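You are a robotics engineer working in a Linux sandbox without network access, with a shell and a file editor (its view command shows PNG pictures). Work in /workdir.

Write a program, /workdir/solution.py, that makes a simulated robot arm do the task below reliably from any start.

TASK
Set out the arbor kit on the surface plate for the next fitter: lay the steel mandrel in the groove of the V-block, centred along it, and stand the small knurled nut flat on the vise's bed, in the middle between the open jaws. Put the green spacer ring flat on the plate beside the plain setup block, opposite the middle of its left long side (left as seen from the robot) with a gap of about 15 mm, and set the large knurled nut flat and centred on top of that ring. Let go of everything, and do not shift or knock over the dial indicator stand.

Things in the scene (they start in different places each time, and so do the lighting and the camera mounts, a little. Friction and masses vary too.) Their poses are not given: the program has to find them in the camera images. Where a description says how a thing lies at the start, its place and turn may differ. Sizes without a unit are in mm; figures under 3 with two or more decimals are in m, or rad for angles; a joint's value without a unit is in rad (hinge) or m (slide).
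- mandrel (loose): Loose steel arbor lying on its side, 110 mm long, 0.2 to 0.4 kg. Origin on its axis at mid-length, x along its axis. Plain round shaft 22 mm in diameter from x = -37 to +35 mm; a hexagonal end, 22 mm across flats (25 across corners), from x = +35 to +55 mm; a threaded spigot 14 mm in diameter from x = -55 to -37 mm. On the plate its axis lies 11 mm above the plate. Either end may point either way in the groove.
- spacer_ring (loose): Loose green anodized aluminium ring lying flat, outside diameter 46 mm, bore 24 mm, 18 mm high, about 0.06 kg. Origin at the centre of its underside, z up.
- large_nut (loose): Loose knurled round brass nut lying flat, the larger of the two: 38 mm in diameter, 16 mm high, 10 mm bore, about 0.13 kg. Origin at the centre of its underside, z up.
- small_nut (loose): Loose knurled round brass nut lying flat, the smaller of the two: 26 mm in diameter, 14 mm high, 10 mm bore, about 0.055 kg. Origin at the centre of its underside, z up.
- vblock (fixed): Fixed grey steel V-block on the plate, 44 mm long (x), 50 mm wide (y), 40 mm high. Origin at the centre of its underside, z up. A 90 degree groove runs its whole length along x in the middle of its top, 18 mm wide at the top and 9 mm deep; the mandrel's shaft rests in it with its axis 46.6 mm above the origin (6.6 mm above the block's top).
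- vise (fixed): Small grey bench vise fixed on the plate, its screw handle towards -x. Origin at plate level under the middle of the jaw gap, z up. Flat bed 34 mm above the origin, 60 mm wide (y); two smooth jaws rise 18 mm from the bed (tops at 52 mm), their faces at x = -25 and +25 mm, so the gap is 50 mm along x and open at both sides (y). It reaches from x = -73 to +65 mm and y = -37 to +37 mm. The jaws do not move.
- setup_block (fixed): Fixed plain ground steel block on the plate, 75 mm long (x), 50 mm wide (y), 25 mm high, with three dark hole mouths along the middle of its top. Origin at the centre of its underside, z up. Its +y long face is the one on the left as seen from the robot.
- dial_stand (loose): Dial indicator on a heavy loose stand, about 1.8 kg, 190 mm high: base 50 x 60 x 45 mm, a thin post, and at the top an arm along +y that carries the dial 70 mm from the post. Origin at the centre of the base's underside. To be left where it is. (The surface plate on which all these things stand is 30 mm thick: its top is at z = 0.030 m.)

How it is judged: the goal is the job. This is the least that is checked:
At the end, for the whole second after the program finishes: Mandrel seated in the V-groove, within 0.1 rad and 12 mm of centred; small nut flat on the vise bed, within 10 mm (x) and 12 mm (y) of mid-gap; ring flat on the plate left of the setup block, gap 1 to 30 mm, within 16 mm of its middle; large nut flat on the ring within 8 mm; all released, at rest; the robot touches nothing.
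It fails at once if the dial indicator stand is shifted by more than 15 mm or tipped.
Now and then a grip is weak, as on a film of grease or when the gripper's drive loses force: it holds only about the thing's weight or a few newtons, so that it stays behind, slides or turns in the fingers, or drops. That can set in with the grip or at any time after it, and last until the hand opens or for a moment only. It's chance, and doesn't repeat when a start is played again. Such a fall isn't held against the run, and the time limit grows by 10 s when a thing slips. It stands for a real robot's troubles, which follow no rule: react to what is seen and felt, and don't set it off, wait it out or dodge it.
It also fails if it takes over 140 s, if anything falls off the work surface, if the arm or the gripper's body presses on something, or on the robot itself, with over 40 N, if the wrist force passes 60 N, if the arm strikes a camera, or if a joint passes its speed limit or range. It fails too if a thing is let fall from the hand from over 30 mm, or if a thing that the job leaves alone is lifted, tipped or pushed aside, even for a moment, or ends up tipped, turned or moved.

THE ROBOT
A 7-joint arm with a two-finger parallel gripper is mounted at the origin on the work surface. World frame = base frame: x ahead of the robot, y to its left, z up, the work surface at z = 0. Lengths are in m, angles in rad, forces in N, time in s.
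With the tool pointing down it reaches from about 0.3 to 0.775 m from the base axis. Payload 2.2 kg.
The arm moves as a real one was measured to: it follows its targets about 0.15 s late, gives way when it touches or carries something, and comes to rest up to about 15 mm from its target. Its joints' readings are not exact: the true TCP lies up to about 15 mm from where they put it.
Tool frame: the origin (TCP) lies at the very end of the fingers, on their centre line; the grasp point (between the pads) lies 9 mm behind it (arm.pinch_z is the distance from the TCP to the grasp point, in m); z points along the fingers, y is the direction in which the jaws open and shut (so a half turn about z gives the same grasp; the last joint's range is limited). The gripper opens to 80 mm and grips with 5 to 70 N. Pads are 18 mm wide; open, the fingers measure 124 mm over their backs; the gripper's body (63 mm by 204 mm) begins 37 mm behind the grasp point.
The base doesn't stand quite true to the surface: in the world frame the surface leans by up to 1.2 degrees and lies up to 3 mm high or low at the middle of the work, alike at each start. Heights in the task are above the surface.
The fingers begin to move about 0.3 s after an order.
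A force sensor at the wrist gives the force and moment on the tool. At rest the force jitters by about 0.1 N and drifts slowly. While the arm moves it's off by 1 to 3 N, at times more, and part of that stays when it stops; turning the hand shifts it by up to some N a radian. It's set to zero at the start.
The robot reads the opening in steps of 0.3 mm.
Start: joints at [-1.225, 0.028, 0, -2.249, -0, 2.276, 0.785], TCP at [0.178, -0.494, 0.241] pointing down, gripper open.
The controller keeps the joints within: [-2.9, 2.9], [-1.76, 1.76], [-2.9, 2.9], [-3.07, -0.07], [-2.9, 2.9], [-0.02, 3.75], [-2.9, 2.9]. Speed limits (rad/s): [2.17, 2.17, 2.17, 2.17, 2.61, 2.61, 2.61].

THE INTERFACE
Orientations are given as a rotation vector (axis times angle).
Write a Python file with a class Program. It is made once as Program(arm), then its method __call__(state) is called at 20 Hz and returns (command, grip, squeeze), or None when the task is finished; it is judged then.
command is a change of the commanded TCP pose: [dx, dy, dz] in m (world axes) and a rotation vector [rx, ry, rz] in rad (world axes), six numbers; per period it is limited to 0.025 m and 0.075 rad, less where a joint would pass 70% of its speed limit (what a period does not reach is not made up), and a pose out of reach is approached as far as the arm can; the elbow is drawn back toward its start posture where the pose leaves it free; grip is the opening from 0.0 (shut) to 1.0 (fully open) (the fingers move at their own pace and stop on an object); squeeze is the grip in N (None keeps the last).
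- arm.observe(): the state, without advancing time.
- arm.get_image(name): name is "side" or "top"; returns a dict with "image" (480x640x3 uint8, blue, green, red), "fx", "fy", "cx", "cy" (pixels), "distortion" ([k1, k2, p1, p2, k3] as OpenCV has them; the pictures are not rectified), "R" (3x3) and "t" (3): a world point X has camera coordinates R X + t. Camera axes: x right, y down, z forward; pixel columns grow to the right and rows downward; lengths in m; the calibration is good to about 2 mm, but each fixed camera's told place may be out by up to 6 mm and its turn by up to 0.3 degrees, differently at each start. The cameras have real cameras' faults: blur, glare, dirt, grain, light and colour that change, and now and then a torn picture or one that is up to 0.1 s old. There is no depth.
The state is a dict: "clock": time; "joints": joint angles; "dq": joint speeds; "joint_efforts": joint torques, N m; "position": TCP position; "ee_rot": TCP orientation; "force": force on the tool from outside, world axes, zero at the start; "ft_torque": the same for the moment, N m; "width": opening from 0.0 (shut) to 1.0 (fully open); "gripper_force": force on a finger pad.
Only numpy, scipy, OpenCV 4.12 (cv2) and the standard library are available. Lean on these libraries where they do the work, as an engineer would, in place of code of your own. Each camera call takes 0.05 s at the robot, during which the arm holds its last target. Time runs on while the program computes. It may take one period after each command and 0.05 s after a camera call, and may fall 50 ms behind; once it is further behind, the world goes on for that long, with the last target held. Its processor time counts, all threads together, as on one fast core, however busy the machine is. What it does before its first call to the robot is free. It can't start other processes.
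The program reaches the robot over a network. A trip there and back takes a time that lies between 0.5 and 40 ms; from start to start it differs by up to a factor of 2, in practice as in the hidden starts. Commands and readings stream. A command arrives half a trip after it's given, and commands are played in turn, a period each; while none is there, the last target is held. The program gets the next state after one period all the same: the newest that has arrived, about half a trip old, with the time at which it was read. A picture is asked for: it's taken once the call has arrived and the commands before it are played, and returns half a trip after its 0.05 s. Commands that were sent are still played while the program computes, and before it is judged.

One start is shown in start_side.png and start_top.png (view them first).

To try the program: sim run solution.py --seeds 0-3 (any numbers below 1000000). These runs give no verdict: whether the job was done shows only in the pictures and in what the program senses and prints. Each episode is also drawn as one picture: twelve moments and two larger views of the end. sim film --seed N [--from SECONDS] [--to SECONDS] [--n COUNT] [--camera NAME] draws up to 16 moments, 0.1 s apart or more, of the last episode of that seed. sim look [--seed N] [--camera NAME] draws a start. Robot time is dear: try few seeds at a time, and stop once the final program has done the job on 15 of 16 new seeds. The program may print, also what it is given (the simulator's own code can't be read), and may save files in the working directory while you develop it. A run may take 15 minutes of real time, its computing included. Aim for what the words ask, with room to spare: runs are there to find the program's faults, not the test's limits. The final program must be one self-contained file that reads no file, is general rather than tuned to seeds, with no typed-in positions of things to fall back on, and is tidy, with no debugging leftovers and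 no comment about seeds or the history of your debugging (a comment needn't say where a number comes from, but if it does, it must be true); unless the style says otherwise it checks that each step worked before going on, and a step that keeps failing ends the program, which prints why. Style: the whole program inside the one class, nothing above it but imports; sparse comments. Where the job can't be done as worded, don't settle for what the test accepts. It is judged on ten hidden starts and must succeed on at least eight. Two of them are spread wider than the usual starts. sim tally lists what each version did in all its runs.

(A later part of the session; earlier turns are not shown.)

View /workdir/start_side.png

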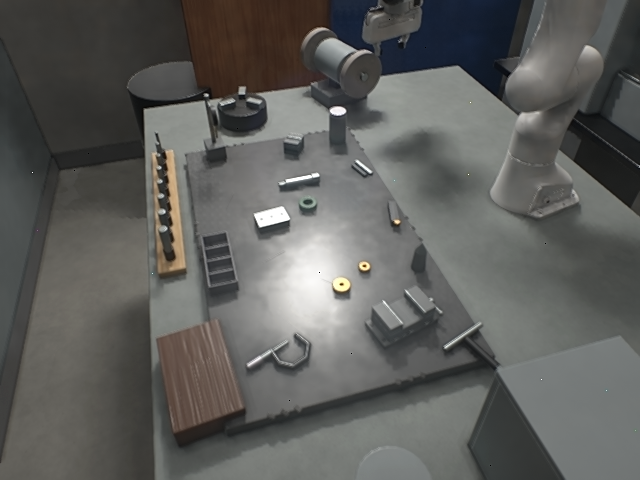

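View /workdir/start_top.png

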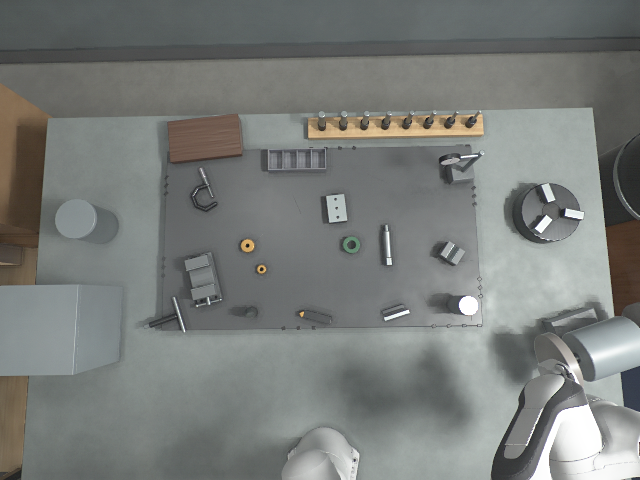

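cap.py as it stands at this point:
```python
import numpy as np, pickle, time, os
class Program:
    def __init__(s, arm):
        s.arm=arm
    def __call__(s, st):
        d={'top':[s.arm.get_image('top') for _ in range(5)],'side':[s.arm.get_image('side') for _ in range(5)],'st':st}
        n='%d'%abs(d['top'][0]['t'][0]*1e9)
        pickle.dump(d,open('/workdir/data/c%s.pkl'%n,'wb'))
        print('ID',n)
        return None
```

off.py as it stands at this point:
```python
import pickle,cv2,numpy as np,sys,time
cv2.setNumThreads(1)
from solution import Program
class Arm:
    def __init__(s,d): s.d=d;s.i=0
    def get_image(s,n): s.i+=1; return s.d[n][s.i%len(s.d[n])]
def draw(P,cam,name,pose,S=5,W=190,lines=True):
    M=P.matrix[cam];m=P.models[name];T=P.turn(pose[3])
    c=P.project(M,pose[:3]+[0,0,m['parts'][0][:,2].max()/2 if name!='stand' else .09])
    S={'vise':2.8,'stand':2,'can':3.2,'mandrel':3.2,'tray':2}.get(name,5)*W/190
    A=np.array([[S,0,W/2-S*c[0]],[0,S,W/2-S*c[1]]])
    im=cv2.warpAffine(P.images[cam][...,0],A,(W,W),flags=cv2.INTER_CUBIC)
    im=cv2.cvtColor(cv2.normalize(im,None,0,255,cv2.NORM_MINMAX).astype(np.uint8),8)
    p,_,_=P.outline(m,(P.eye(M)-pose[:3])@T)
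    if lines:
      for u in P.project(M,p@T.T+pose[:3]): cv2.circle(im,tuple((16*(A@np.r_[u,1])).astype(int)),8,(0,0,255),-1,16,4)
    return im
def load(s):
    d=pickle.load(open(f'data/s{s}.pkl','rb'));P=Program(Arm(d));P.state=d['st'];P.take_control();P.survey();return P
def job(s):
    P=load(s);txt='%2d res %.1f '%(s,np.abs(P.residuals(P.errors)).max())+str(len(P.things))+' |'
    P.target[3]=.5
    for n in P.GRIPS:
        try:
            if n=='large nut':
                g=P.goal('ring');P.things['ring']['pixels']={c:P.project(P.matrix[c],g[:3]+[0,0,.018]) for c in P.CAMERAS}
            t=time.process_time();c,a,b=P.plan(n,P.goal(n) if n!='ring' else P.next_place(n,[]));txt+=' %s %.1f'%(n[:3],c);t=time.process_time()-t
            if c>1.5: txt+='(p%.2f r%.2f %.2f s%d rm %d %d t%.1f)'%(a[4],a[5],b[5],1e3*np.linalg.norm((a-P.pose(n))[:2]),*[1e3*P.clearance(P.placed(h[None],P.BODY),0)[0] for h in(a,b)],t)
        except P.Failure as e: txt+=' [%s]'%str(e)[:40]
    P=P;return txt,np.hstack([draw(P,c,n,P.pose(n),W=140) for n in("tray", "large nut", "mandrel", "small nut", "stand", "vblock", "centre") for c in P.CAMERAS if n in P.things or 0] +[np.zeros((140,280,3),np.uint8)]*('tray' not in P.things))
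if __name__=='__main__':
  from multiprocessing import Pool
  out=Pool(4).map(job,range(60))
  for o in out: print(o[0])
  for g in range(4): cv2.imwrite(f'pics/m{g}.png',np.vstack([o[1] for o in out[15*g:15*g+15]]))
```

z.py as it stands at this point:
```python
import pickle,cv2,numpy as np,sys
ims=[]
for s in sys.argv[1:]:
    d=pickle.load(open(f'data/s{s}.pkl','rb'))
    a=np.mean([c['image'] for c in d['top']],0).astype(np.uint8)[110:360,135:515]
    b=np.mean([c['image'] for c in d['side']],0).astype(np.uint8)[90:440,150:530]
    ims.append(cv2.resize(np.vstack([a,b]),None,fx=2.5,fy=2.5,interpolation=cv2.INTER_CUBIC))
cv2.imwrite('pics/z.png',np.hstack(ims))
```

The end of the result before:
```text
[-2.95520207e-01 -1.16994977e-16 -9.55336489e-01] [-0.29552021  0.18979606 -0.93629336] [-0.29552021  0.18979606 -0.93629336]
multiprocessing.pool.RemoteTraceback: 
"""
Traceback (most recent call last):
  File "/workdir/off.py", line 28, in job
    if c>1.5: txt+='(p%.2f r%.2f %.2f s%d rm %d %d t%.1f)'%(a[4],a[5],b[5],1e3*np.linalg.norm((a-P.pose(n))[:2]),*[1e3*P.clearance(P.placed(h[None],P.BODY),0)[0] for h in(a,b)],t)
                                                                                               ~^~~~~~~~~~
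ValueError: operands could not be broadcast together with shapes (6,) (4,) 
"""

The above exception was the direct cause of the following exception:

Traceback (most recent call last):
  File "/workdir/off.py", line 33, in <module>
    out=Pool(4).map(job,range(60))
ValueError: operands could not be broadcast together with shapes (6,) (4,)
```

```bash
cd /workdir; sed -i 's/(a-P.pose(n))\[:2\]/a[:2]-P.pose(n)[:2]/' off.py; export OMP_NUM_THREADS=1 OPENBLAS_NUM_THREADS=1; python3 off.py | grep -E '\(|\[|res [3-9]'
cat > tail.py <<'E'


Base=Program
class Program(Base):
    def __init__(s,arm):
        s.log=[];s.looks=[];s.ev=[];s.lag=np.zeros(6);s.phase='';super().__init__(arm)
    def __call__(s,st):
        try: c=super().__call__(st)
        except Exception:
            import traceback;print(traceback.format_exc());c=None
        if c is None:
            import pickle
            n='%d'%abs(s.told['top'][1][0,3]*1e9); print('ID',n)
            pickle.dump(dict(log=s.log,looks=s.looks,errors=s.errors,told=s.told,things=s.things,plate=s.plate,sightings=s.sightings,pairs=s.pairs,decoys=s.decoys),open('/workdir/data/c%s.pkl'%n,'wb'))
        else: s.log.append(dict(st,target=s.target,lag=s.lag,trim=s.trim.copy(),grip=s.grip,phase=s.phase))
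        return c
    def photograph(s,n):
        super().photograph(n);s.looks.append((s.state['clock'],{k:v.astype(np.float16) for k,v in s.images.items()},n))
    def p(s,*a):
        with np.printoptions(precision=2,suppress=True,linewidth=200): print('%.1f'%s.state['clock'],*a)
    def calibrate_hand(s):
        s.phase='cal';yield from super().calibrate_hand()
        s.p('cal n',len(s.sightings),'res %.1f'%np.abs(s.residuals(s.errors)).max(),s.errors[[0,1,2,15,16,17,18,19,20]]*1e3)
    def pick(s,n,h):
        s.phase='pick '+n;yield from super().pick(n,h)
        s.p('picked',n,h,'lag',s.lag[:3]*1e3,'w %.1f F %.0f'%(s.opening()*1e3,s.state['gripper_force']))
    def place(s,n,h):
        s.phase='place '+n;s.h=h;yield from super().place(n,h)
    def release(s,e):
        s.p('  release',getattr(s,'h',0)[3:],'err',(s.hand()[:3,3]-s.h[:3])*1e3,'f',s.state['force'],'F %.0f'%s.state['gripper_force']);yield from super().release(e)
    def inspect(s):
        s.phase='inspect';yield from super().inspect()
        o=''
        for n in s.GRIPS:
            d=(s.pose(n)-s.goal(n));e=d[:3]@s.turn(s.goal(n)[3])*1e3
            if np.abs(e).max()<40: o+=' %s %s'%(n,e.round(1))+(' %.2f'%np.sin(d[3]) if n=='mandrel' else '')
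        s.p('  seen',o)
E
cat > go.sh <<'E'
cat solution.py tail.py > dbg.py; sim run dbg.py --seeds $1 > o.txt; grep -v -E '^ *(ID|printed)' o.txt | sed 's/(forces smoothed.*limit)//'; awk '/^seed.*:/{s=$2; sub(":","",s)} /ID/{print "mv data/c"$2".pkl data/r"s".pkl"}' o.txt | sh
E
sh go.sh 3-4
```

```text
 0 res 1.4 11 | man 3.2(p-0.15 r-0.10 0.00 s3 rm 11 46 t0.3) sma 0.6 rin 0.1 lar 0.1
 1 res 1.4 11 | man 0.6 sma 0.1 rin 1.5 lar 2.0(p0.15 r0.00 0.00 s1 rm 18 46 t0.5)
 2 res 1.8 11 | man 1.0 sma 2.9(p0.00 r0.00 0.33 s0 rm 31 16 t0.4) rin 0.1 lar 0.1
 6 res 1.2 11 | man 0.3 sma 0.2 rin 4.1(p-0.30 r0.00 -0.11 s2 rm 48 14 t2.3) lar 1.8(p-0.15 r0.00 0.00 s1 rm 23 17 t0.6)
 7 res 1.4 11 | man 2.2(p0.00 r0.10 0.00 s5 rm 17 47 t0.2) sma 0.0 rin 0.1 lar 0.2
 8 res 1.7 11 | man 14.6(p0.60 r-0.10 0.00 s19 rm 2 49 t0.4) sma 0.1 rin 0.2 lar 0.2
10 res 1.6 11 | man 0.2 sma 0.0 [the setup block is too near the plate's ] lar 0.8
12 res 1.0 11 | man 0.3 sma 0.1 [the setup block is too near the plate's ] lar 1.5(p0.00 r0.00 0.00 s0 rm 32 42 t0.6)
17 res 1.5 11 | man 0.1 sma 0.3 rin 3.3(p-0.30 r0.00 0.00 s2 rm 21 12 t1.4) lar 1.8(p-0.15 r0.00 0.00 s1 rm 16 15 t0.5)
19 res 1.2 11 | man 10.4(p0.30 r0.00 -0.33 s22 rm 52 8 t0.8) sma 0.3 rin 0.6 lar 0.6
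21 res 3.6 11 | man 0.2 sma 1.0 [something is in the ring's place] lar 2.3(p-0.15 r0.00 0.00 s1 rm 12 38 t0.5)
24 res 2.0 11 | man 0.3 sma 3.6(p0.00 r0.00 0.33 s0 rm 44 12 t0.4) rin 0.1 lar 0.2
27 res 1.3 11 | man 0.1 sma 3.6(p-0.45 r0.00 0.00 s3 rm 12 17 t0.3) rin 1.3 lar 0.1
28 res 1.1 11 | man 0.5 sma 0.2 [the setup block is too near the plate's ] lar 1.6(p0.00 r0.00 0.00 s0 rm 45 42 t0.6)
32 res 1.4 11 | man 1.2 sma 0.4 [something is in the ring's place] lar 0.2
33 res 1.8 11 | man 0.2 sma 0.1 [the setup block is too near the plate's ] lar 0.4
35 res 1.7 11 | man 0.4 sma 0.2 [something is in the ring's place] lar 0.2
37 res 1.8 11 | man 9.0(p0.60 r0.00 0.00 s19 rm 9 49 t0.4) sma 0.1 rin 0.1 lar 0.1
38 res 0.5 11 | man 1.2 sma 0.1 rin 6.2(p0.00 r0.00 -0.11 s0 rm 21 20 t2.1) lar 0.7
39 res 2.7 11 | man 0.3 sma 0.1 rin 2.6(p-0.15 r0.00 0.00 s1 rm 15 21 t0.8) lar 0.1
40 res 1.9 11 | man 0.2 sma 0.1 rin 2.2(p0.00 r0.00 0.00 s0 rm 26 17 t1.3) lar 7.9(p-0.15 r0.00 0.00 s1 rm 4 38 t0.9)
41 res 1.2 11 | man 3.5(p0.45 r0.10 0.00 s1 rm 14 41 t0.2) sma 0.2 rin 0.8 lar 0.6
44 res 2.7 11 | man 2.8(p0.15 r0.10 0.00 s3 rm 12 42 t0.2) sma 0.1 rin 0.1 lar 0.1
45 res 1.9 12 | man 1.1 sma 0.1 [the setup block is too near the plate's ] lar 0.3
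46 res 1.0 11 | man 0.9 sma 5.3(p-0.30 r0.00 0.00 s2 rm 9 23 t0.3) rin 0.9 lar 0.1
48 res 1.1 11 | man 0.3 sma 0.3 rin 3.2(p-0.45 r0.00 0.00 s3 rm 18 39 t1.0) lar 1.1
50 res 1.1 11 | man 0.1 sma 2.7(p-0.15 r0.00 0.00 s1 rm 19 15 t0.2) rin 0.8 lar 0.8
51 res 1.8 11 | man 1.9(p0.15 r0.00 0.00 s3 rm 15 26 t0.1) sma 0.4 rin 0.2 lar 0.2
52 res 1.0 11 | man 2.9(p0.00 r0.00 0.33 s4 rm 69 20 t0.3) sma 0.1 rin 0.9 lar 0.9
54 res 1.4 11 | man 2.5(p0.15 r0.10 0.00 s6 rm 13 44 t0.2) sma 0.1 rin 0.1 lar 0.1
58 res 0.7 11 | man 0.2 sma 7.0(p0.45 r0.00 0.00 s3 rm 23 10 t0.3) rin 0.1 lar 0.1
59 res 1.3 11 | man 1.1 sma 0.2 rin 2.0(p0.00 r0.00 0.00 s0 rm 22 17 t0.5) lar 1.1
seed 3: ran (115.88 s, 3.66 s of it while the program computed)
  peaks : {'wrist_N': 22.47, 'joint_speed': 0.69}
    17.6 cal n 9 res 1.9 [-20.43   2.74   1.68   1.48  11.96   3.55   1.65   2.9    0.62]
    22.4 picked small nut [ 0.53 -0.16  0.    0.1   0.    0.  ] lag [0.17 0.26 0.27] w 22.9 F 45
    25.7   release [-0.29  0.    0.  ] err [ 0.59 -0.13  0.07] f [-1.43  0.03  7.28] F 45
    29.3   seen  small nut [-0.7  3.2  0. ]
    33.7 picked ring [0.51 0.04 0.   0.2  0.   0.  ] lag [0.34 0.66 0.11] w 45.2 F 45
    37.4   release [1.3 0.  0. ] err [ 1.21  0.81 -0.27] f [-1.43 -0.51  7.84] F 45
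    40.4   seen  small nut [-0.7  3.2  0. ] ring [1.6 2.5 0. ]
    46.4 picked large nut [ 0.65 -0.23  0.    0.7   0.    0.  ] lag [ 0.5  -0.03  0.21] w 34.7 F 45
    46.9 s, large nut: it slipped from the fingers
    48.2   release [1.2 0.  0. ] err [ 167.2  -493.48   -4.85] f [-1.99  0.74  6.77] F 4
    51.7   seen  small nut [-0.7  3.2  0. ] ring [1.4 3.  0. ]
    58.1 picked large nut [ 0.67 -0.24  0.    0.6   0.    0.  ] lag [-0.43  0.56  0.21] w 34.7 F 45
    63.9   release [1.1 0.  0. ] err [-0.35 -0.82 -1.14] f [-0.64 -0.18  3.26] F 45
    66.6   seen  small nut [-0.7  3.2  0. ] ring [1.4 3.  0. ] large nut [-2.1 -1.8  0. ]
    71.8 picked mandrel [ 0.63  0.32  0.01 -0.08  0.    0.  ] lag [ 0.13  0.67 -0.23] w 21.0 F 45
    76.6   release [0.2 0.  0. ] err [ 1.58 -3.16  0.94] f [ 0.78 -3.18  1.92] F 45
    80.0   seen  mandrel [ 3.2 -6.1  0. ] 0.03 small nut [-0.6  3.2  0. ] ring [1.4 3.  0. ] large nut [-2.1 -1.8  0. ]
    85.0 picked mandrel [ 0.59 -0.35  0.04  0.17  0.    0.  ] lag [ 0.27 -1.09  0.39] w 21.0 F 45
    87.8   release [0.2 0.  0. ] err [ 2.74 -3.36 -0.13] f [ 1.66 -3.44  2.13] F 45
    91.2   seen  mandrel [ 0.9 -6.   0. ] 0.07 small nut [-0.7  3.2  0. ] ring [1.4 3.  0. ] large nut [-2.1 -1.8  0. ]
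    96.3 picked mandrel [ 0.59 -0.35  0.04  0.14  0.    0.  ] lag [ 0.17 -0.89  0.22] w 21.0 F 45
    99.0   release [0.2 0.  0. ] err [ 2.54 -3.6   0.03] f [-1.6  -1.07  3.78] F 45
    102.4   seen  mandrel [ 4.  -7.7  0. ] -0.07 small nut [-0.6  3.2  0. ] ring [1.4 3.  0. ] large nut [-2.1 -1.8  0. ]
    107.4 picked mandrel [ 0.6  -0.35  0.04  0.13  0.    0.  ] lag [ 0.1  -1.6   0.61] w 21.0 F 45
    110.2   release [0.2 0.  0. ] err [ 2.29 -3.73 -1.21] f [-2.01 -0.85  5.1 ] F 46
    113.5   seen  mandrel [ 1.5 -7.4  0. ] -0.07 small nut [-0.6  3.2  0. ] ring [1.4 3.  0. ] large nut [-2.1 -1.8  0. ]
    Stopped: the mandrel is not in place after 4 tries.
seed 4: ran (63.92 s, 2.74 s of it while the program computed)
  peaks : {'wrist_N': 8.94, 'joint_speed': 0.7}
    17.1 cal n 9 res 1.2 [-18.71   0.88   1.22  -0.21   8.45   4.95  -6.28   6.57   3.97]
    21.3 picked ring [0.53 0.   0.   1.2  0.   0.  ] lag [ 0.04 -0.16 -0.01] w 44.8 F 45
    24.1   release [1.2 0.  0. ] err [0.98 0.05 0.04] f [-1.12  0.29  7.53] F 45
    27.7   seen  ring [0.6 0.1 0. ]
    32.7 picked large nut [ 0.56 -0.2   0.    0.7   0.    0.  ] lag [ 0.76 -0.2  -0.22] w 35.9 F 45
    35.7   release [1.2 0.  0. ] err [ 0.59 -0.17 -0.3 ] f [-0.67  0.19  5.25] F 45
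    39.0   seen  ring [0.6 0.1 0. ] large nut [0.8 1.3 0. ]
    43.2 picked small nut [ 0.47 -0.11  0.   -0.2   0.    0.  ] lag [ 0.46  0.16 -0.33] w 23.2 F 45
    46.4   release [-0.28  0.    0.  ] err [ 1.94 -0.99  0.66] f [-0.56  0.33  6.56] F 45
    49.6   seen  small nut [2.  2.7 0. ] ring [0.6 0.1 0. ] large nut [0.9 0.8 0. ]
    54.6 picked mandrel [0.65 0.21 0.01 1.49 0.   0.  ] lag [-0.41 -0.3   0.35] w 21.0 F 45
    58.2   release [2.14 0.   0.  ] err [ 0.07 -0.2   0.86] f [-4.53 -2.23  3.89] F 45
    61.6   seen  mandrel [-1.8 -0.1  0. ] 0.03 small nut [2.8 1.  0. ] ring [0.6 0.1 0. ] large nut [0.6 1.1 0. ]
    The kit is set out.
seed 3 drawn, picture: /workdir/pics/film_67_3.png
seed 4 drawn, picture: /workdir/pics/film_67_4.png
2 run
```

```bash
cd /workdir; cat > lg.py <<'E'
import pickle,numpy as np,sys
np.set_printoptions(precision=1,suppress=True,linewidth=220)
d=pickle.load(open(f'data/r{sys.argv[1]}.pkl','rb'));a,b,k=map(float,sys.argv[2:5])
for l in [l for l in d['log'] if a<=l['clock']<=b][::int(k)]:
  print('%.2f'%l['clock'],l['phase'][:9],l['target'][:3]*1e3,'%.2f'%l['target'][3],'lag',l['lag']*1e3,'trim',l['trim'][:3]*1e3,'f',l['force'],'w %.1f g %.0f F %.1f'%(l['width']*80,l['grip']*1e3,l['gripper_force']))
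E
cat > fin.py <<'E'
from off import *
rows=[]
for a in sys.argv[1:]:
    s,*k=a.split(':');k=int(k[0]) if k else -1
    d=pickle.load(open(f'data/r{s}.pkl','rb'));P=Program(None);P.errors,P.told,P.things,P.plate=d['errors'],d['told'],d['things'],d['plate']
    P.matrix={c:P.camera_matrix(c,P.errors) for c in P.CAMERAS};ims={c:v.astype(np.float32) for c,v in d['looks'][k][1].items()}
    Ti=np.linalg.inv(np.array([[0.2, 0.5, 0.3], [-0.5, 0.15, 0.35], [-0.25, 0.6, -0.35]]));r=[]
    for n,z in(('mandrel',.011),('small nut',.014),('ring',.02)):
      g=P.goal(n)
      for c in P.CAMERAS:
        M=P.matrix[c];p=g[:3]+[0,0,z];u=P.project(M,p);S=2.1/np.linalg.norm(P.project(M,p+[.001,0,0])-u)
        im=cv2.warpAffine(cv2.transform(ims[c],Ti),np.array([[S,0,160-S*u[0]],[0,S,125-S*u[1]]]),(320,250),flags=cv2.INTER_CUBIC)
        lo,hi=np.percentile(im,[.5,99.5]);im=((im-lo)/(hi-lo)).clip(0,1)**.8*255;r.append(im.astype(np.uint8))
    r=np.hstack(r);cv2.putText(r,a,(5,25),0,.8,(0,255,255),2);rows.append(r)
cv2.imwrite('pics/z.png',np.vstack(rows))
E
python3 lg.py 3 42 49 2; python3 lg.py 3 71.5 78 2; python3 fin.py 3:0 3:-4 3:-3 3 4
```

View /workdir/pics/z.png

```text
42.02 pick larg [350.6 129.1 128.2] 0.70 lag [  6.2  -2.7  -2.2  -3.1   4.4 -28.2] trim [-1.6  0.2 -0.4] f [-0.9  1.1 -0.4] w 62.0 g 62 F 0.0
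42.12 pick larg [374.3 100.8 125.5] 0.70 lag [  6.2  -3.6  -3.3  -6.7   9.4 -31.5] trim [-1.6  0.2 -0.4] f [-0.6  1.4  0.1] w 62.0 g 62 F 0.0
42.22 pick larg [399.2  70.8 122.6] 0.70 lag [  5.   -5.1  -6.5 -11.7  16.6 -33.6] trim [-1.6  0.2 -0.4] f [-0.4  0.5 -1.5] w 62.0 g 62 F 0.0
42.32 pick larg [425.   39.8 119.6] 0.70 lag [  3.1  -6.2 -10.3 -16.8  24.5 -33.6] trim [-1.6  0.2 -0.4] f [-0.5  1.5  0.5] w 62.0 g 62 F 0.0
42.42 pick larg [451.3   8.3 116.5] 0.70 lag [  0.9  -6.1 -13.9 -16.8  33.3 -34.4] trim [-1.6  0.2 -0.4] f [-0.7  0.7  0.3] w 62.0 g 62 F 0.0
42.52 pick larg [477.6 -23.3 113.4] 0.70 lag [ -1.4  -4.8 -16.9 -12.3  41.4 -31.5] trim [-1.6  0.2 -0.4] f [-1.1 -1.2  0.3] w 62.0 g 62 F 0.0
42.62 pick larg [503.4 -54.3 110.4] 0.70 lag [ -3.8  -4.  -19.4 -14.2  50.3 -21.9] trim [-1.6  0.2 -0.4] f [-1.6  0.1  1.1] w 62.0 g 62 F 0.0
42.72 pick larg [528.3 -84.3 107.5] 0.70 lag [ -4.4  -2.1 -19.3  -9.5  55.2 -14.9] trim [-1.6  0.2 -0.4] f [-0.4 -1.6  0.5] w 62.0 g 62 F 0.0
42.82 pick larg [ 551.9 -112.6  104.8] 0.70 lag [ -3.1  -0.6 -17.4  -3.6  51.1  -8.8] trim [-1.6  0.2 -0.4] f [ 0.7 -1.4 -0.6] w 62.0 g 62 F 0.0
42.92 pick larg [ 573.8 -138.9  102.2] 0.70 lag [ -3.7   0.  -17.    1.4  50.1  -5.1] trim [-1.6  0.2 -0.4] f [0.6 0.6 0.5] w 62.0 g 62 F 0.0
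43.02 pick larg [ 593.6 -162.7   99.9] 0.70 lag [ -4.3   1.  -17.3   7.5  48.3  -3.2] trim [-1.6  0.2 -0.4] f [-0.9 -1.   0.6] w 62.0 g 62 F 0.0
43.12 pick larg [ 611.  -183.5   97.9] 0.70 lag [ -4.1   1.3 -16.9  12.6  44.8  -3.1] trim [-1.6  0.2 -0.4] f [ 0.2 -0.4  0. ] w 62.0 g 62 F 0.0
43.22 pick larg [ 625.6 -201.1   96.1] 0.70 lag [ -3.4   0.8 -15.5  16.   40.1  -3.7] trim [-1.6  0.2 -0.4] f [ 0.6 -0.8  0.8] w 62.0 g 62 F 0.0
43.32 pick larg [ 637.3 -215.1   94.8] 0.70 lag [ -2.2   0.2 -13.3  18.1  34.3  -4.1] trim [-1.6  0.2 -0.4] f [0.1 0.  0.1] w 62.0 g 62 F 0.0
43.42 pick larg [ 645.7 -225.2   93.8] 0.70 lag [ -0.8   0.1 -10.6  18.9  27.7  -4.1] trim [-1.6  0.2 -0.4] f [-0.7 -0.9 -0.1] w 62.0 g 62 F 0.0
43.52 pick larg [ 650.9 -231.4   93.2] 0.70 lag [ 0.9  0.  -7.3 17.6 20.5 -3.1] trim [-1.6  0.2 -0.4] f [ 0.  -0.5 -0.9] w 62.0 g 62 F 0.0
43.62 pick larg [ 652.6 -233.5   93. ] 0.70 lag [ 2.6 -0.2 -3.4 13.9 13.2 -1.3] trim [-1.6  0.2 -0.4] f [ 1.3 -0.6 -0.1] w 62.0 g 62 F 0.0
43.72 pick larg [ 652.6 -233.5   91.7] 0.70 lag [ 4.3 -0.5  1.2  8.3  5.7  1.2] trim [-0.5  0.1 -0.4] f [-0.2 -0.4  0.2] w 62.0 g 62 F 0.0
43.82 pick larg [ 652.6 -233.5   82.1] 0.70 lag [ 4.9 -0.   5.2  4.3  1.9  4.2] trim [ 0.9  0.  -0. ] f [-0.7 -0.6 -1.4] w 62.0 g 62 F 0.0
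43.92 pick larg [ 652.6 -233.5   66.5] 0.70 lag [2.6 0.2 4.2 1.5 5.8 4.3] trim [ 1.8  0.1 -0. ] f [-0.3 -0.2  0.6] w 62.0 g 62 F 0.0
44.02 pick larg [ 652.6 -233.5   50.9] 0.70 lag [ 1.7 -1.8 -1.1 -6.1  4.2  2.9] trim [ 2.3 -0.2 -0. ] f [0.1 0.  1.5] w 62.0 g 62 F 0.0
44.12 pick larg [ 652.6 -233.5   41.3] 0.70 lag [  2.3  -3.2  -3.4 -11.8  -0.4   2.7] trim [ 2.9 -1.1 -0. ] f [ 0.1 -0.1  0.9] w 62.0 g 62 F 0.0
44.22 pick larg [ 652.6 -233.5   38.5] 0.70 lag [  2.8  -3.   -0.4 -13.1  -3.5   3.3] trim [ 3.6 -1.9 -0. ] f [-1.  -0.3 -1. ] w 62.0 g 62 F 0.0
44.32 pick larg [ 652.6 -233.5   34. ] 0.70 lag [  2.2  -1.6   4.7 -10.9  -5.8   2. ] trim [ 4.3 -2.5 -0. ] f [-0.5 -0.  -2. ] w 62.0 g 62 F 0.0
44.42 pick larg [ 652.6 -233.5   28. ] 0.70 lag [ 0.2  0.2  7.1 -7.5 -5.4 -1. ] trim [ 4.5 -2.6 -0. ] f [ 0.1 -0.2 -0.7] w 62.0 g 62 F 0.0
44.52 pick larg [ 652.6 -233.5   22. ] 0.70 lag [-1.9  0.9  3.  -6.2 -2.6 -4.7] trim [ 4.1 -2.3 -0. ] f [0.  0.1 0.1] w 62.0 g 62 F 0.0
44.62 pick larg [ 652.6 -233.5   16.9] 0.70 lag [-2.3  0.8 -0.6 -6.4 -1.3 -7.9] trim [ 3.5 -2.1 -0. ] f [0.  0.2 0.6] w 62.0 g 62 F 0.0
44.72 pick larg [ 652.6 -233.5   13.2] 0.70 lag [ -1.8   0.6  -0.8  -6.2  -1.6 -10.7] trim [ 2.9 -1.9 -0. ] f [-0.3 -0.2  0.3] w 62.0 g 62 F 0.0
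44.82 pick larg [ 652.6 -233.5   10.5] 0.70 lag [ -1.    0.6   1.1  -5.1  -2.3 -13.1] trim [ 2.6 -1.7 -0. ] f [ 0.1 -0.2 -0.3] w 62.0 g 62 F 0.0
44.92 pick larg [ 652.6 -233.5    8.4] 0.70 lag [ -0.5   0.7   2.7  -3.1  -2.6 -13.1] trim [ 2.4 -1.5  0.6] f [ 0.1 -0.1 -0.3] w 62.0 g 62 F 0.0
45.02 pick larg [ 652.6 -233.5    6.4] 0.70 lag [ -0.3   0.6   2.8  -1.1  -2.8 -10.7] trim [ 2.4 -1.4  1.3] f [-0.4  0.  -0.2] w 62.0 g 62 F 0.0
45.12 pick larg [ 652.6 -233.5    4.4] 0.70 lag [-0.3  0.4  1.6  0.1 -2.9 -7.7] trim [ 2.3 -1.2  1.7] f [-0.3 -0.1 -0.2] w 62.0 g 62 F 0.0
45.22 pick larg [ 652.6 -233.5    3.5] 0.70 lag [-0.5  0.2  0.   0.6 -2.6 -5.1] trim [ 2.1 -1.2  1.8] f [-0.1 -0.2  0.1] w 62.0 g 62 F 0.0
45.32 pick larg [ 652.6 -233.5    3.5] 0.70 lag [-0.4  0.1 -1.   0.6 -2.4 -2.9] trim [ 2.  -1.1  1.6] f [ 0.3 -0.2  0.2] w 62.0 g 62 F 0.0
45.42 pick larg [ 652.6 -233.5    3.5] 0.70 lag [-0.1  0.  -1.3  0.2 -3.5 -0.6] trim [ 2.  -1.1  1.3] f [-0.   0.   0.1] w 62.0 g 62 F 0.0
45.52 pick larg [ 652.6 -233.5    3.5] 0.70 lag [-0.  -0.  -1.1  0.1 -3.9  1. ] trim [ 2.  -1.1  1.1] f [-0.1  0.1  0.2] w 62.0 g 62 F 0.0
45.62 pick larg [ 652.6 -233.5    3.5] 0.70 lag [ 0.1 -0.1 -0.8 -0.2 -4.3  1.7] trim [ 2.  -1.1  0.8] f [-0.1  0.1  0.1] w 62.0 g 0 F 0.0
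45.72 pick larg [ 652.6 -233.5    3.5] 0.70 lag [ 0.2 -0.1 -0.6 -0.6 -4.6  1.9] trim [ 2.  -1.2  0.7] f [-0.1 -0.2  0.1] w 62.0 g 0 F 0.0
45.82 pick larg [ 652.6 -233.5    3.5] 0.70 lag [ 0.3 -0.1 -0.4 -1.  -4.9  1.8] trim [ 2.1 -1.2  0.6] f [-0.2 -0.   0. ] w 62.0 g 0 F 0.0
45.92 pick larg [ 652.6 -233.5    3.5] 0.70 lag [ 0.4 -0.1 -0.3 -1.4 -5.2  1.5] trim [ 2.2 -1.2  0.5] f [-0.3  0.  -0.1] w 62.0 g 0 F 0.0
46.02 pick larg [ 652.6 -233.5    3.5] 0.70 lag [ 0.5 -0.1 -0.1 -1.7 -5.4  1.2] trim [ 2.3 -1.2  0.5] f [-0.1 -0.  -0.1] w 57.2 g 0 F 0.0
46.12 pick larg [ 652.6 -233.5    3.5] 0.70 lag [ 0.5 -0.1  0.  -1.9 -5.7  0.9] trim [ 2.3 -1.2  0.5] f [-0.3 -0.1 -0. ] w 48.0 g 0 F 0.0
46.22 pick larg [ 652.6 -233.5    3.5] 0.70 lag [ 0.5 -0.1  0.1 -1.9 -5.8  0.6] trim [ 2.3 -1.2  0.5] f [-0.2  0.  -0.1] w 38.2 g 0 F 0.0
46.32 pick larg [ 652.6 -233.5    3.5] 0.70 lag [ 0.5 -0.   0.2 -1.7 -5.6  0.6] trim [ 2.3 -1.2  0.5] f [-0.8  0.2  1.7] w 34.7 g 0 F 45.0
46.42 place lar [ 652.6 -233.5    4.7] 0.70 lag [ 0.5 -0.   0.2 -1.5 -5.7  0.6] trim [ 2.4 -1.2  0.5] f [-0.7  0.1  1.7] w 34.7 g 0 F 45.0
46.52 place lar [ 652.6 -233.5   13.8] 0.70 lag [ 0.4  0.   0.2 -1.4 -5.7  0.6] trim [ 2.5 -1.2  0.5] f [-0.9  0.   1.6] w 34.7 g 0 F 45.0
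46.62 place lar [ 652.6 -233.5   29.4] 0.70 lag [ 0.1  0.1  1.  -0.7 -5.2  1.6] trim [ 2.5 -1.2  0.5] f [-0.2 -0.1 -1.5] w 34.7 g 0 F 15.4
46.72 place lar [ 652.6 -233.5   47.6] 0.70 lag [-1.3  0.8  6.3  3.1 -0.8  4.5] trim [ 2.3 -1.   0.5] f [-1.   0.2 -2.5] w 34.7 g 0 F 9.4
46.82 place lar [ 652.6 -233.5   63.2] 0.70 lag [-4.9  2.   9.8  8.1  9.5  6.8] trim [ 1.2 -0.6  0.5] f [-0.3  0.5 -1. ] w 30.5 g 0 F 0.0
46.92 place lar [ 652.6 -233.5   13.8] 0.70 lag [-7.6  2.8  7.7  9.3 14.3  7.3] trim [ 1.2 -0.6  0.5] f [ 0.3  0.2 -0.5] w 10.8 g 0 F 0.0
47.02 place lar [ 652.6 -233.5   13.8] 0.70 lag [-9.3  2.9  3.8  9.  21.8  6.8] trim [ 1.2 -0.6  0.5] f [ 0.8 -0.4  4.5] w 1.3 g 0 F 0.0
47.12 place lar [ 652.6 -233.5   13.8] 0.70 lag [ -2.    0.  -37.   -0.5   4.8   7.9] trim [ 1.2 -0.6  0.5] f [-0.3 -0.6  2.3] w 0.3 g 0 F 0.0
47.22 place lar [ 652.6 -233.5   13.8] 0.70 lag [  6.6  -2.3 -11.8  -9.2 -22.8   8. ] trim [ 1.2 -0.6  0.5] f [-0.4  0.6 -1.3] w 0.3 g 0 F 0.0
47.32 place lar [ 652.6 -233.5   16.8] 0.70 lag [  5.5  -1.8  -4.5  -6.3 -20.2   6.1] trim [ 3.1 -1.1 -0.4] f [-0.4  0.1  0.3] w 0.3 g 0 F 0.0
47.42 place lar [ 652.6 -233.5   19.8] 0.70 lag [  2.9  -1.4  -6.9  -5.  -14.5   5.3] trim [ 4.  -1.5 -1.9] f [-0.2  0.3  0.2] w 0.3 g 0 F 0.0
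47.52 place lar [ 652.6 -233.5   19.8] 0.70 lag [  1.6  -1.   -5.1  -3.7 -11.8   4.1] trim [ 4.  -1.5 -1.9] f [-0.1  0.1 -0.4] w 0.3 g 0 F 0.0
47.62 place lar [ 652.6 -233.5   19.8] 0.70 lag [ 0.5 -0.5 -3.2 -2.8 -9.3  3.2] trim [ 4.  -1.5 -1.9] f [-0.1 -0.2 -0. ] w 0.3 g 0 F 0.0
47.72 place lar [ 652.6 -233.5   17.8] 0.70 lag [ 0.4 -0.4 -3.2 -3.1 -9.   2.5] trim [ 4.1 -1.7 -2.7] f [-0.1  0.  -0. ] w 0.3 g 0 F 0.0
47.82 place lar [ 652.6 -233.5   15.8] 0.70 lag [ 0.4 -0.2 -3.1 -3.3 -8.5  1.9] trim [ 4.2 -1.7 -3.5] f [-0.3 -0.1  0.2] w 0.3 g 0 F 0.0
47.92 place lar [ 652.6 -233.5   13.8] 0.70 lag [-0.2  0.1 -3.6 -2.2 -4.7  1.2] trim [ 4.2 -1.7 -4.4] f [0.3 0.1 0.3] w 0.3 g 0 F 0.0
48.02 place lar [ 652.6 -233.5   11.8] 0.70 lag [-0.3  0.2 -2.2 -1.5 -2.8  0.6] trim [ 4.1 -1.7 -5. ] f [-0.2 -0.1 -0.3] w 0.3 g 0 F 0.0
48.12 place lar [ 652.6 -233.5   13.8] 0.70 lag [-0.9  0.4 -2.9  0.1  0.3 -0.3] trim [ 4.1 -1.7 -5. ] f [-2.9  1.3  8.9] w 0.3 g 0 F 5.1
48.22 place lar [ 652.6 -233.5   13.8] 0.70 lag [-1.1  0.5 -2.9  0.5  0.8 -0.7] trim [ 4.1 -1.7 -5. ] f [-1.3  0.4  4.9] w 0.3 g 16 F 2.5
48.32 place lar [ 652.6 -233.5   13.8] 0.70 lag [-1.1  0.5 -2.9  0.8  0.7 -0.6] trim [ 4.1 -1.7 -5. ] f [-1.4  0.4  4.6] w 0.3 g 16 F 2.3
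48.42 place lar [ 652.6 -233.5   13.8] 0.70 lag [-1.1  0.5 -2.9  1.   0.6 -0.6] trim [ 4.1 -1.7 -5. ] f [-1.6  0.4  5.1] w 0.3 g 16 F 2.6
48.52 place lar [ 652.6 -233.5   13.8] 0.70 lag [-1.1  0.4 -2.9  0.9  0.7 -0.5] trim [ 4.1 -1.7 -5. ] f [-1.3  0.9  4.8] w 1.6 g 16 F 2.4
48.62 place lar [ 652.6 -233.5   13.8] 0.70 lag [-1.4 -0.1 -2.9  0.2  1.  -0.7] trim [ 4.1 -1.7 -5. ] f [-1.2  1.   4.7] w 9.5 g 16 F 2.4
48.72 place lar [ 652.6 -233.5   13.8] 0.70 lag [-1.5 -0.4 -3.   0.1  1.1 -0.9] trim [ 4.1 -1.7 -5. ] f [-1.3  1.2  4.7] w 15.3 g 16 F 2.4
48.82 place lar [ 652.6 -233.5   13.8] 0.70 lag [-1.5 -0.4 -2.9  0.1  1.1 -0.9] trim [ 4.1 -1.7 -5. ] f [-1.1  1.1  4.7] w 16.2 g 16 F 2.3
48.92 place lar [ 652.6 -233.5   14.2] 0.70 lag [-1.5 -0.4 -2.9  0.   1.1 -0.9] trim [ 3.9 -1.7 -5.3] f [-1.2  1.1  4.7] w 16.2 g 16 F 2.3
71.54 pick mand [627.4 323.8   6.2] -0.08 lag [ 0.1  0.8 -0.2  5.7 -4.7  0.3] trim [ 4.1 -1.1 -6.4] f [-0.5  0.2  0.1] w 27.0 g 0 F 0.1
71.64 pick mand [627.4 323.8   6.2] -0.08 lag [ 0.1  0.7 -0.2  5.7 -4.7  0.4] trim [ 4.1 -1.1 -6.4] f [0.  0.3 0.4] w 21.0 g 0 F 44.9
71.74 pick mand [627.4 323.8   6.2] -0.08 lag [ 0.1  0.7 -0.2  5.8 -4.6  0.4] trim [ 4.1 -1.1 -6.4] f [-0.1  0.5  0.5] w 21.0 g 0 F 44.9
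71.84 place man [627.4 323.8  10.9] -0.08 lag [ 0.1  0.7 -0.2  6.  -4.5  0.4] trim [ 4.1 -0.9 -6.5] f [-0.1  0.6  0.6] w 21.0 g 0 F 44.9
71.94 place man [627.4 323.8  23.7] -0.08 lag [ 0.1  0.7 -0.3  6.2 -4.3  0.4] trim [ 4.1 -0.8 -6.5] f [-0.6  0.2  0.2] w 21.0 g 0 F 44.9
72.04 place man [627.4 323.8  41.2] -0.08 lag [-0.2  0.6  4.   6.2 -3.5  0.6] trim [ 4.1 -0.6 -6.5] f [-0.4 -0.1 -4. ] w 21.0 g 0 F 44.9
72.14 place man [627.4 323.8  58.7] -0.08 lag [-1.2  0.2 12.   6.2 -1.4  0.9] trim [ 3.9 -0.5 -6.5] f [-0.5 -0.1 -6.2] w 21.0 g 0 F 44.9
72.24 place man [627.4 323.8  71.5] -0.08 lag [-3.1 -0.7 14.7  5.1  0.4  1.1] trim [ 3.1 -0.6 -6.5] f [-0.5 -0.2 -5. ] w 21.0 g 0 F 44.9
72.34 place man [627.4 323.8  76.2] -0.08 lag [-4.7 -1.9 10.4  2.8  1.8  1.2] trim [ 1.9 -1.1 -6.5] f [-0.7 -0.1 -3.9] w 21.0 g 0 F 44.9
72.44 place man [627.2 321.2  76.2] -0.07 lag [-5.5 -2.8  3.2  0.6  2.6  1.2] trim [ 0.4 -1.8 -6.5] f [-0.1  0.  -1.2] w 21.0 g 0 F 44.9
72.54 place man [626.8 313.7  76.2] -0.07 lag [-5.4 -3.  -2.1 -1.5  5.8  0.5] trim [-1.1 -2.6 -6.7] f [ 0.4  0.5 -1. ] w 21.0 g 0 F 44.9
72.64 place man [626.  301.2  76.2] -0.07 lag [-3.7 -3.1 -1.1  3.2  2.6  0.1] trim [-1.1 -2.6 -6.7] f [ 0.9  1.2 -2.2] w 21.0 g 0 F 44.9
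72.74 place man [624.8 284.   76.2] -0.06 lag [-1.2 -2.9  6.2 10.5 -5.3  5.7] trim [-1.1 -2.6 -6.7] f [-0.7  1.  -2.9] w 21.0 g 0 F 44.9
72.84 place man [623.4 262.4  76.2] -0.05 lag [ -0.4  -2.2  13.1  14.8 -11.2   8.4] trim [-1.1 -2.6 -6.7] f [-0.9  1.1 -4.6] w 21.0 g 0 F 44.9
72.94 place man [621.8 236.6  76.2] -0.04 lag [ -0.8  -1.1  16.8  16.7 -16.    9.1] trim [-1.1 -2.6 -6.7] f [-0.8  0.7 -3.3] w 21.0 g 0 F 44.9
73.04 place man [619.9 207.   76.2] -0.03 lag [ -1.1   0.2  17.8  17.3 -20.5   8.8] trim [-1.1 -2.6 -6.7] f [ 0.6  0.2 -3.4] w 21.0 g 0 F 44.9
73.14 place man [617.8 174.2  76.2] -0.01 lag [ -0.6   1.1  17.8  17.  -24.7   8.1] trim [-1.1 -2.6 -6.7] f [ 0.1  0.6 -3.9] w 21.0 g 0 F 44.9
73.24 place man [615.5 138.6  76.2] 0.00 lag [  0.3   1.9  17.6  16.5 -27.7   7.2] trim [-1.1 -2.6 -6.7] f [ 0.8  1.2 -3.7] w 21.0 g 0 F 44.9
73.34 place man [613.  100.7  76.2] 0.02 lag [  1.1   2.6  17.2  15.9 -29.1   6.3] trim [-1.1 -2.6 -6.7] f [ 0.7 -0.9 -2.9] w 21.0 g 0 F 44.9
73.44 place man [610.5  61.1  76.2] 0.03 lag [  1.4   3.5  16.3  15.5 -28.7   5.4] trim [-1.1 -2.6 -6.7] f [ 0.   0.2 -5.2] w 21.0 g 0 F 44.9
73.54 place man [607.9  20.5  76.2] 0.05 lag [  1.5   4.3  14.7  15.  -27.    4.5] trim [-1.1 -2.6 -6.7] f [-0.4  0.2 -3.7] w 21.0 g 0 F 44.9
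73.64 place man [605.2 -20.6  76.2] 0.07 lag [  1.4   4.8  12.5  14.7 -24.1   3.4] trim [-1.1 -2.6 -6.7] f [-0.4  1.1 -2.5] w 21.0 g 0 F 44.9
73.74 place man [602.6 -61.6  76.2] 0.09 lag [  1.    5.2  10.1  15.  -20.3   2.2] trim [-1.1 -2.6 -6.7] f [ 0.4 -0.2 -3.1] w 21.0 g 0 F 44.9
73.84 place man [ 600.  -101.8   76.2] 0.10 lag [  0.3   5.6   7.4  16.1 -15.9   0.8] trim [-1.1 -2.6 -6.7] f [ 1.2  0.5 -3.9] w 21.0 g 0 F 44.9
73.94 place man [ 597.5 -140.6   76.2] 0.12 lag [ -0.3   5.9   4.9  17.  -11.   -0. ] trim [-1.1 -2.6 -6.7] f [-0.2 -1.  -3.8] w 21.0 g 0 F 44.9
74.04 place man [ 595.1 -177.4   76.2] 0.13 lag [ 1.   5.8  3.2 16.9 -6.3 -0.1] trim [-1.1 -2.6 -6.7] f [-0.7 -1.  -3.1] w 21.0 g 0 F 44.9
74.14 place man [ 592.9 -211.7   76.2] 0.15 lag [ 6.   5.5  3.9 18.4 -8.4  0.4] trim [-1.1 -2.6 -6.7] f [-0.2  0.8 -3.4] w 21.0 g 0 F 44.9
74.24 place man [ 590.9 -242.9   76.2] 0.16 lag [10.4  4.7  5.2 20.2 -8.7  1.5] trim [-1.1 -2.6 -6.7] f [ 0.1 -0.6 -4.2] w 21.0 g 0 F 44.9
74.34 place man [ 589.1 -270.6   76.2] 0.17 lag [10.4  3.9  4.1 21.8 -3.7  2.2] trim [-1.1 -2.6 -6.7] f [-0.1  0.1 -3.9] w 21.0 g 0 F 44.9
74.44 place man [ 587.6 -294.4   76.2] 0.18 lag [ 8.9  3.5  2.1 22.9 -0.4  3.1] trim [-1.1 -2.6 -6.7] f [-1.6 -0.5 -2.8] w 21.0 g 0 F 44.9
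74.54 place man [ 586.3 -313.9   76.2] 0.19 lag [ 8.1  3.4  1.1 23.3  0.4  4.2] trim [-1.1 -2.6 -6.7] f [-0.1 -0.9 -3.5] w 21.0 g 0 F 44.9
74.64 place man [ 585.4 -328.7   76.2] 0.20 lag [ 8.1  3.5  1.5 23.4 -0.8  5.7] trim [-1.1 -2.6 -6.7] f [ 0.6 -1.3 -3.6] w 21.0 g 0 F 44.9
74.74 place man [ 584.7 -338.8   76.2] 0.20 lag [ 8.5  3.6  2.7 23.4 -3.1  7. ] trim [-1.1 -2.6 -6.7] f [-0.  -0.9 -3.3] w 21.0 g 0 F 44.9
74.84 place man [ 584.4 -343.8   76.2] 0.20 lag [ 9.   3.6  4.3 23.2 -6.2  8. ] trim [-1.1 -2.6 -6.7] f [-0.7 -0.8 -3.3] w 21.0 g 0 F 44.9
74.94 place man [ 584.4 -344.4   76.2] 0.20 lag [  9.6   3.3   6.2  22.5 -10.    8.8] trim [-1.1 -2.6 -6.7] f [ 0.  -0.8 -3.5] w 21.0 g 0 F 44.9
75.04 place man [ 584.4 -344.4   76.2] 0.20 lag [  9.7   2.9   8.1  21.5 -12.1   9.3] trim [ 1.7 -1.8 -4.9] f [-0.2 -0.8 -3.8] w 21.0 g 0 F 44.9
75.14 place man [ 584.4 -344.4   76.2] 0.20 lag [ 8.   3.5  7.2 22.9 -8.8  9.9] trim [ 4.1 -0.9 -3. ] f [-0.8 -0.2 -4.1] w 21.0 g 0 F 44.9
75.24 place man [ 584.4 -344.4   74.7] 0.20 lag [ 3.5  2.9  3.9 24.7 -0.4  6.9] trim [ 5.4  0.  -1.9] f [-0.3  0.  -2.8] w 21.0 g 0 F 44.9
75.34 place man [ 584.4 -344.4   70.2] 0.20 lag [-0.3  1.4  1.3 23.9  5.7  4. ] trim [ 5.5  0.5 -1.4] f [ 0.2  0.2 -2.8] w 21.0 g 0 F 44.9
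75.44 place man [ 584.4 -344.4   64.2] 0.20 lag [-2.   0.1 -0.5 20.6  9.1  3.4] trim [ 5.   0.6 -1.3] f [ 0.6  0.4 -2.5] w 21.0 g 0 F 44.9
75.54 place man [ 584.4 -344.4   58.3] 0.20 lag [-1.5 -0.6 -1.2 14.6  6.7  4.7] trim [ 4.5  0.5 -1.3] f [ 0.1 -0.  -2.8] w 21.0 g 0 F 44.9
75.64 place man [ 584.4 -344.4   53.8] 0.20 lag [ 0.2 -0.9 -0.5  7.6  0.4  6.7] trim [ 4.5  0.3 -1.3] f [ 0.1 -0.7 -3.4] w 21.0 g 0 F 44.9
75.74 place man [ 584.4 -344.4   50.5] 0.20 lag [ 1.6 -0.9  0.6  1.3 -6.   8.5] trim [ 4.9 -0.  -1.3] f [-0.3  0.2 -3.6] w 21.0 g 0 F 44.9
75.84 place man [ 584.4 -344.4   48.2] 0.20 lag [  2.   -0.8   1.4  -3.1 -10.1   9.5] trim [ 5.4 -0.2 -1.3] f [-0.1 -0.1 -4. ] w 21.0 g 0 F 44.9
75.94 place man [ 584.4 -344.4   46.2] 0.20 lag [  1.6  -0.7   1.4  -5.8 -11.5   9.9] trim [ 5.9 -0.4 -1. ] f [-0.4 -0.3 -3.5] w 21.0 g 0 F 44.9
76.04 place man [ 584.4 -344.4   44.2] 0.20 lag [  0.9  -0.8   0.8  -7.6 -11.7   9.8] trim [ 6.2 -0.6 -0.8] f [-0.1  0.1 -3.1] w 21.0 g 0 F 44.9
76.14 place man [ 584.4 -344.4   42.2] 0.20 lag [  0.5  -1.   -0.   -9.2 -11.6   9.7] trim [ 6.4 -0.9 -0.7] f [ 0.2  0.1 -3.2] w 21.0 g 0 F 44.9
76.24 place man [ 584.4 -344.4   40.2] 0.20 lag [-0.  -0.5 -1.6 -8.9 -9.2 10.2] trim [ 6.4 -1.1 -1. ] f [ 0.2 -0.3 -1.7] w 21.0 g 0 F 44.9
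76.34 place man [ 584.4 -344.4   38.2] 0.20 lag [-0.5  0.1 -3.1 -8.  -5.8 10.3] trim [ 6.3 -1.1 -1.6] f [ 0.3 -0.6 -0.4] w 21.0 g 0 F 44.9
76.44 place man [ 584.4 -344.4   36.2] 0.20 lag [-1.   1.1 -4.4 -6.2 -1.6  9.5] trim [ 6.1 -0.9 -2.6] f [-0.1 -1.3  0.7] w 21.0 g 0 F 44.9
76.54 place man [ 584.4 -344.4   38.2] 0.20 lag [-1.4  2.4 -5.3 -3.7  2.8  8.3] trim [ 6.1 -0.9 -2.6] f [ 0.7 -2.4  1.8] w 21.0 g 0 F 44.9
76.64 place man [ 584.4 -344.4   38.2] 0.20 lag [-1.5  3.8 -4.2 -1.8  5.8  7.3] trim [ 6.1 -0.9 -2.6] f [ 0.6 -2.6  0.4] w 21.0 g 37 F 44.9
76.74 place man [ 584.4 -344.4   38.2] 0.20 lag [-1.5  3.8 -4.1 -2.3  6.   7.6] trim [ 6.1 -0.9 -2.6] f [ 0.3 -3.3  0.1] w 21.0 g 37 F 44.9
76.84 place man [ 584.4 -344.4   38.2] 0.20 lag [-1.5  3.8 -4.1 -2.6  6.2  7.7] trim [ 6.1 -0.9 -2.6] f [ 0.4 -3.6  0.2] w 21.0 g 37 F 44.9
76.94 place man [ 584.4 -344.4   38.2] 0.20 lag [-1.5  3.7 -4.1 -3.2  6.5  7.8] trim [ 6.1 -0.9 -2.6] f [ 0.2 -1.2  0.1] w 22.3 g 37 F 0.1
77.04 place man [ 584.4 -344.4   38.2] 0.20 lag [-2.8  1.4 -3.9 -6.2  7.9  5.1] trim [ 6.1 -0.9 -2.6] f [-0.2  0.4  0. ] w 30.2 g 37 F 0.0
77.14 place man [ 584.4 -344.4   38.2] 0.20 lag [-3.8 -0.4 -3.9 -7.9  8.8  2.9] trim [ 6.1 -0.9 -2.6] f [ 0.   0.3 -0.1] w 35.9 g 37 F 0.0
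77.24 place man [ 584.4 -344.4   38.2] 0.20 lag [-3.8 -0.3 -3.9 -8.1  8.9  3. ] trim [ 6.1 -0.9 -2.6] f [ 0.  -0.  -0.1] w 36.9 g 37 F 0.0
77.34 place man [ 584.4 -344.4   38.6] 0.20 lag [-3.5  0.1 -3.8 -8.5  9.1  4. ] trim [ 5.6 -0.8 -3.1] f [-0.  -0.1 -0.1] w 36.9 g 37 F 0.0
77.44 place man [ 584.4 -344.4   41.7] 0.20 lag [-3.4  0.3 -3.8 -9.2  9.5  4.6] trim [ 4.6 -0.8 -4. ] f [-0.2 -0.1  0. ] w 36.9 g 37 F 0.0
77.54 place man [ 584.4 -344.4   47.2] 0.20 lag [-3.4  0.2 -3.4 -9.5  9.6  4.6] trim [ 3.7 -0.7 -4.9] f [-0.1  0.  -0. ] w 36.9 g 37 F 0.0
77.64 place man [ 584.4 -344.4   53.9] 0.20 lag [-3.5  0.3 -0.4 -9.4  9.7  4.5] trim [ 2.7 -0.6 -4.9] f [-0.1 -0.1 -0.3] w 36.9 g 37 F 0.0
77.74 place man [ 584.4 -344.4   60.1] 0.20 lag [-3.9  0.7  3.1 -7.4 10.9  3.3] trim [ 1.6 -0.5 -4.9] f [-0.   0.3 -0.6] w 36.9 g 37 F 0.0
77.84 place man [ 584.4 -344.4   64.6] 0.20 lag [-4.2  1.2  4.1 -5.7 10.9  1.2] trim [ 0.5 -0.2 -4.9] f [-0.2  0.2  0. ] w 36.9 g 37 F 0.0
77.94 place man [ 584.4 -344.4   66.2] 0.20 lag [-4.3  1.5  2.4 -4.7  9.8 -0.8] trim [-0.7  0.2 -4.9] f [-0.5 -0.4  0.4] w 36.9 g 37 F 0.0
```

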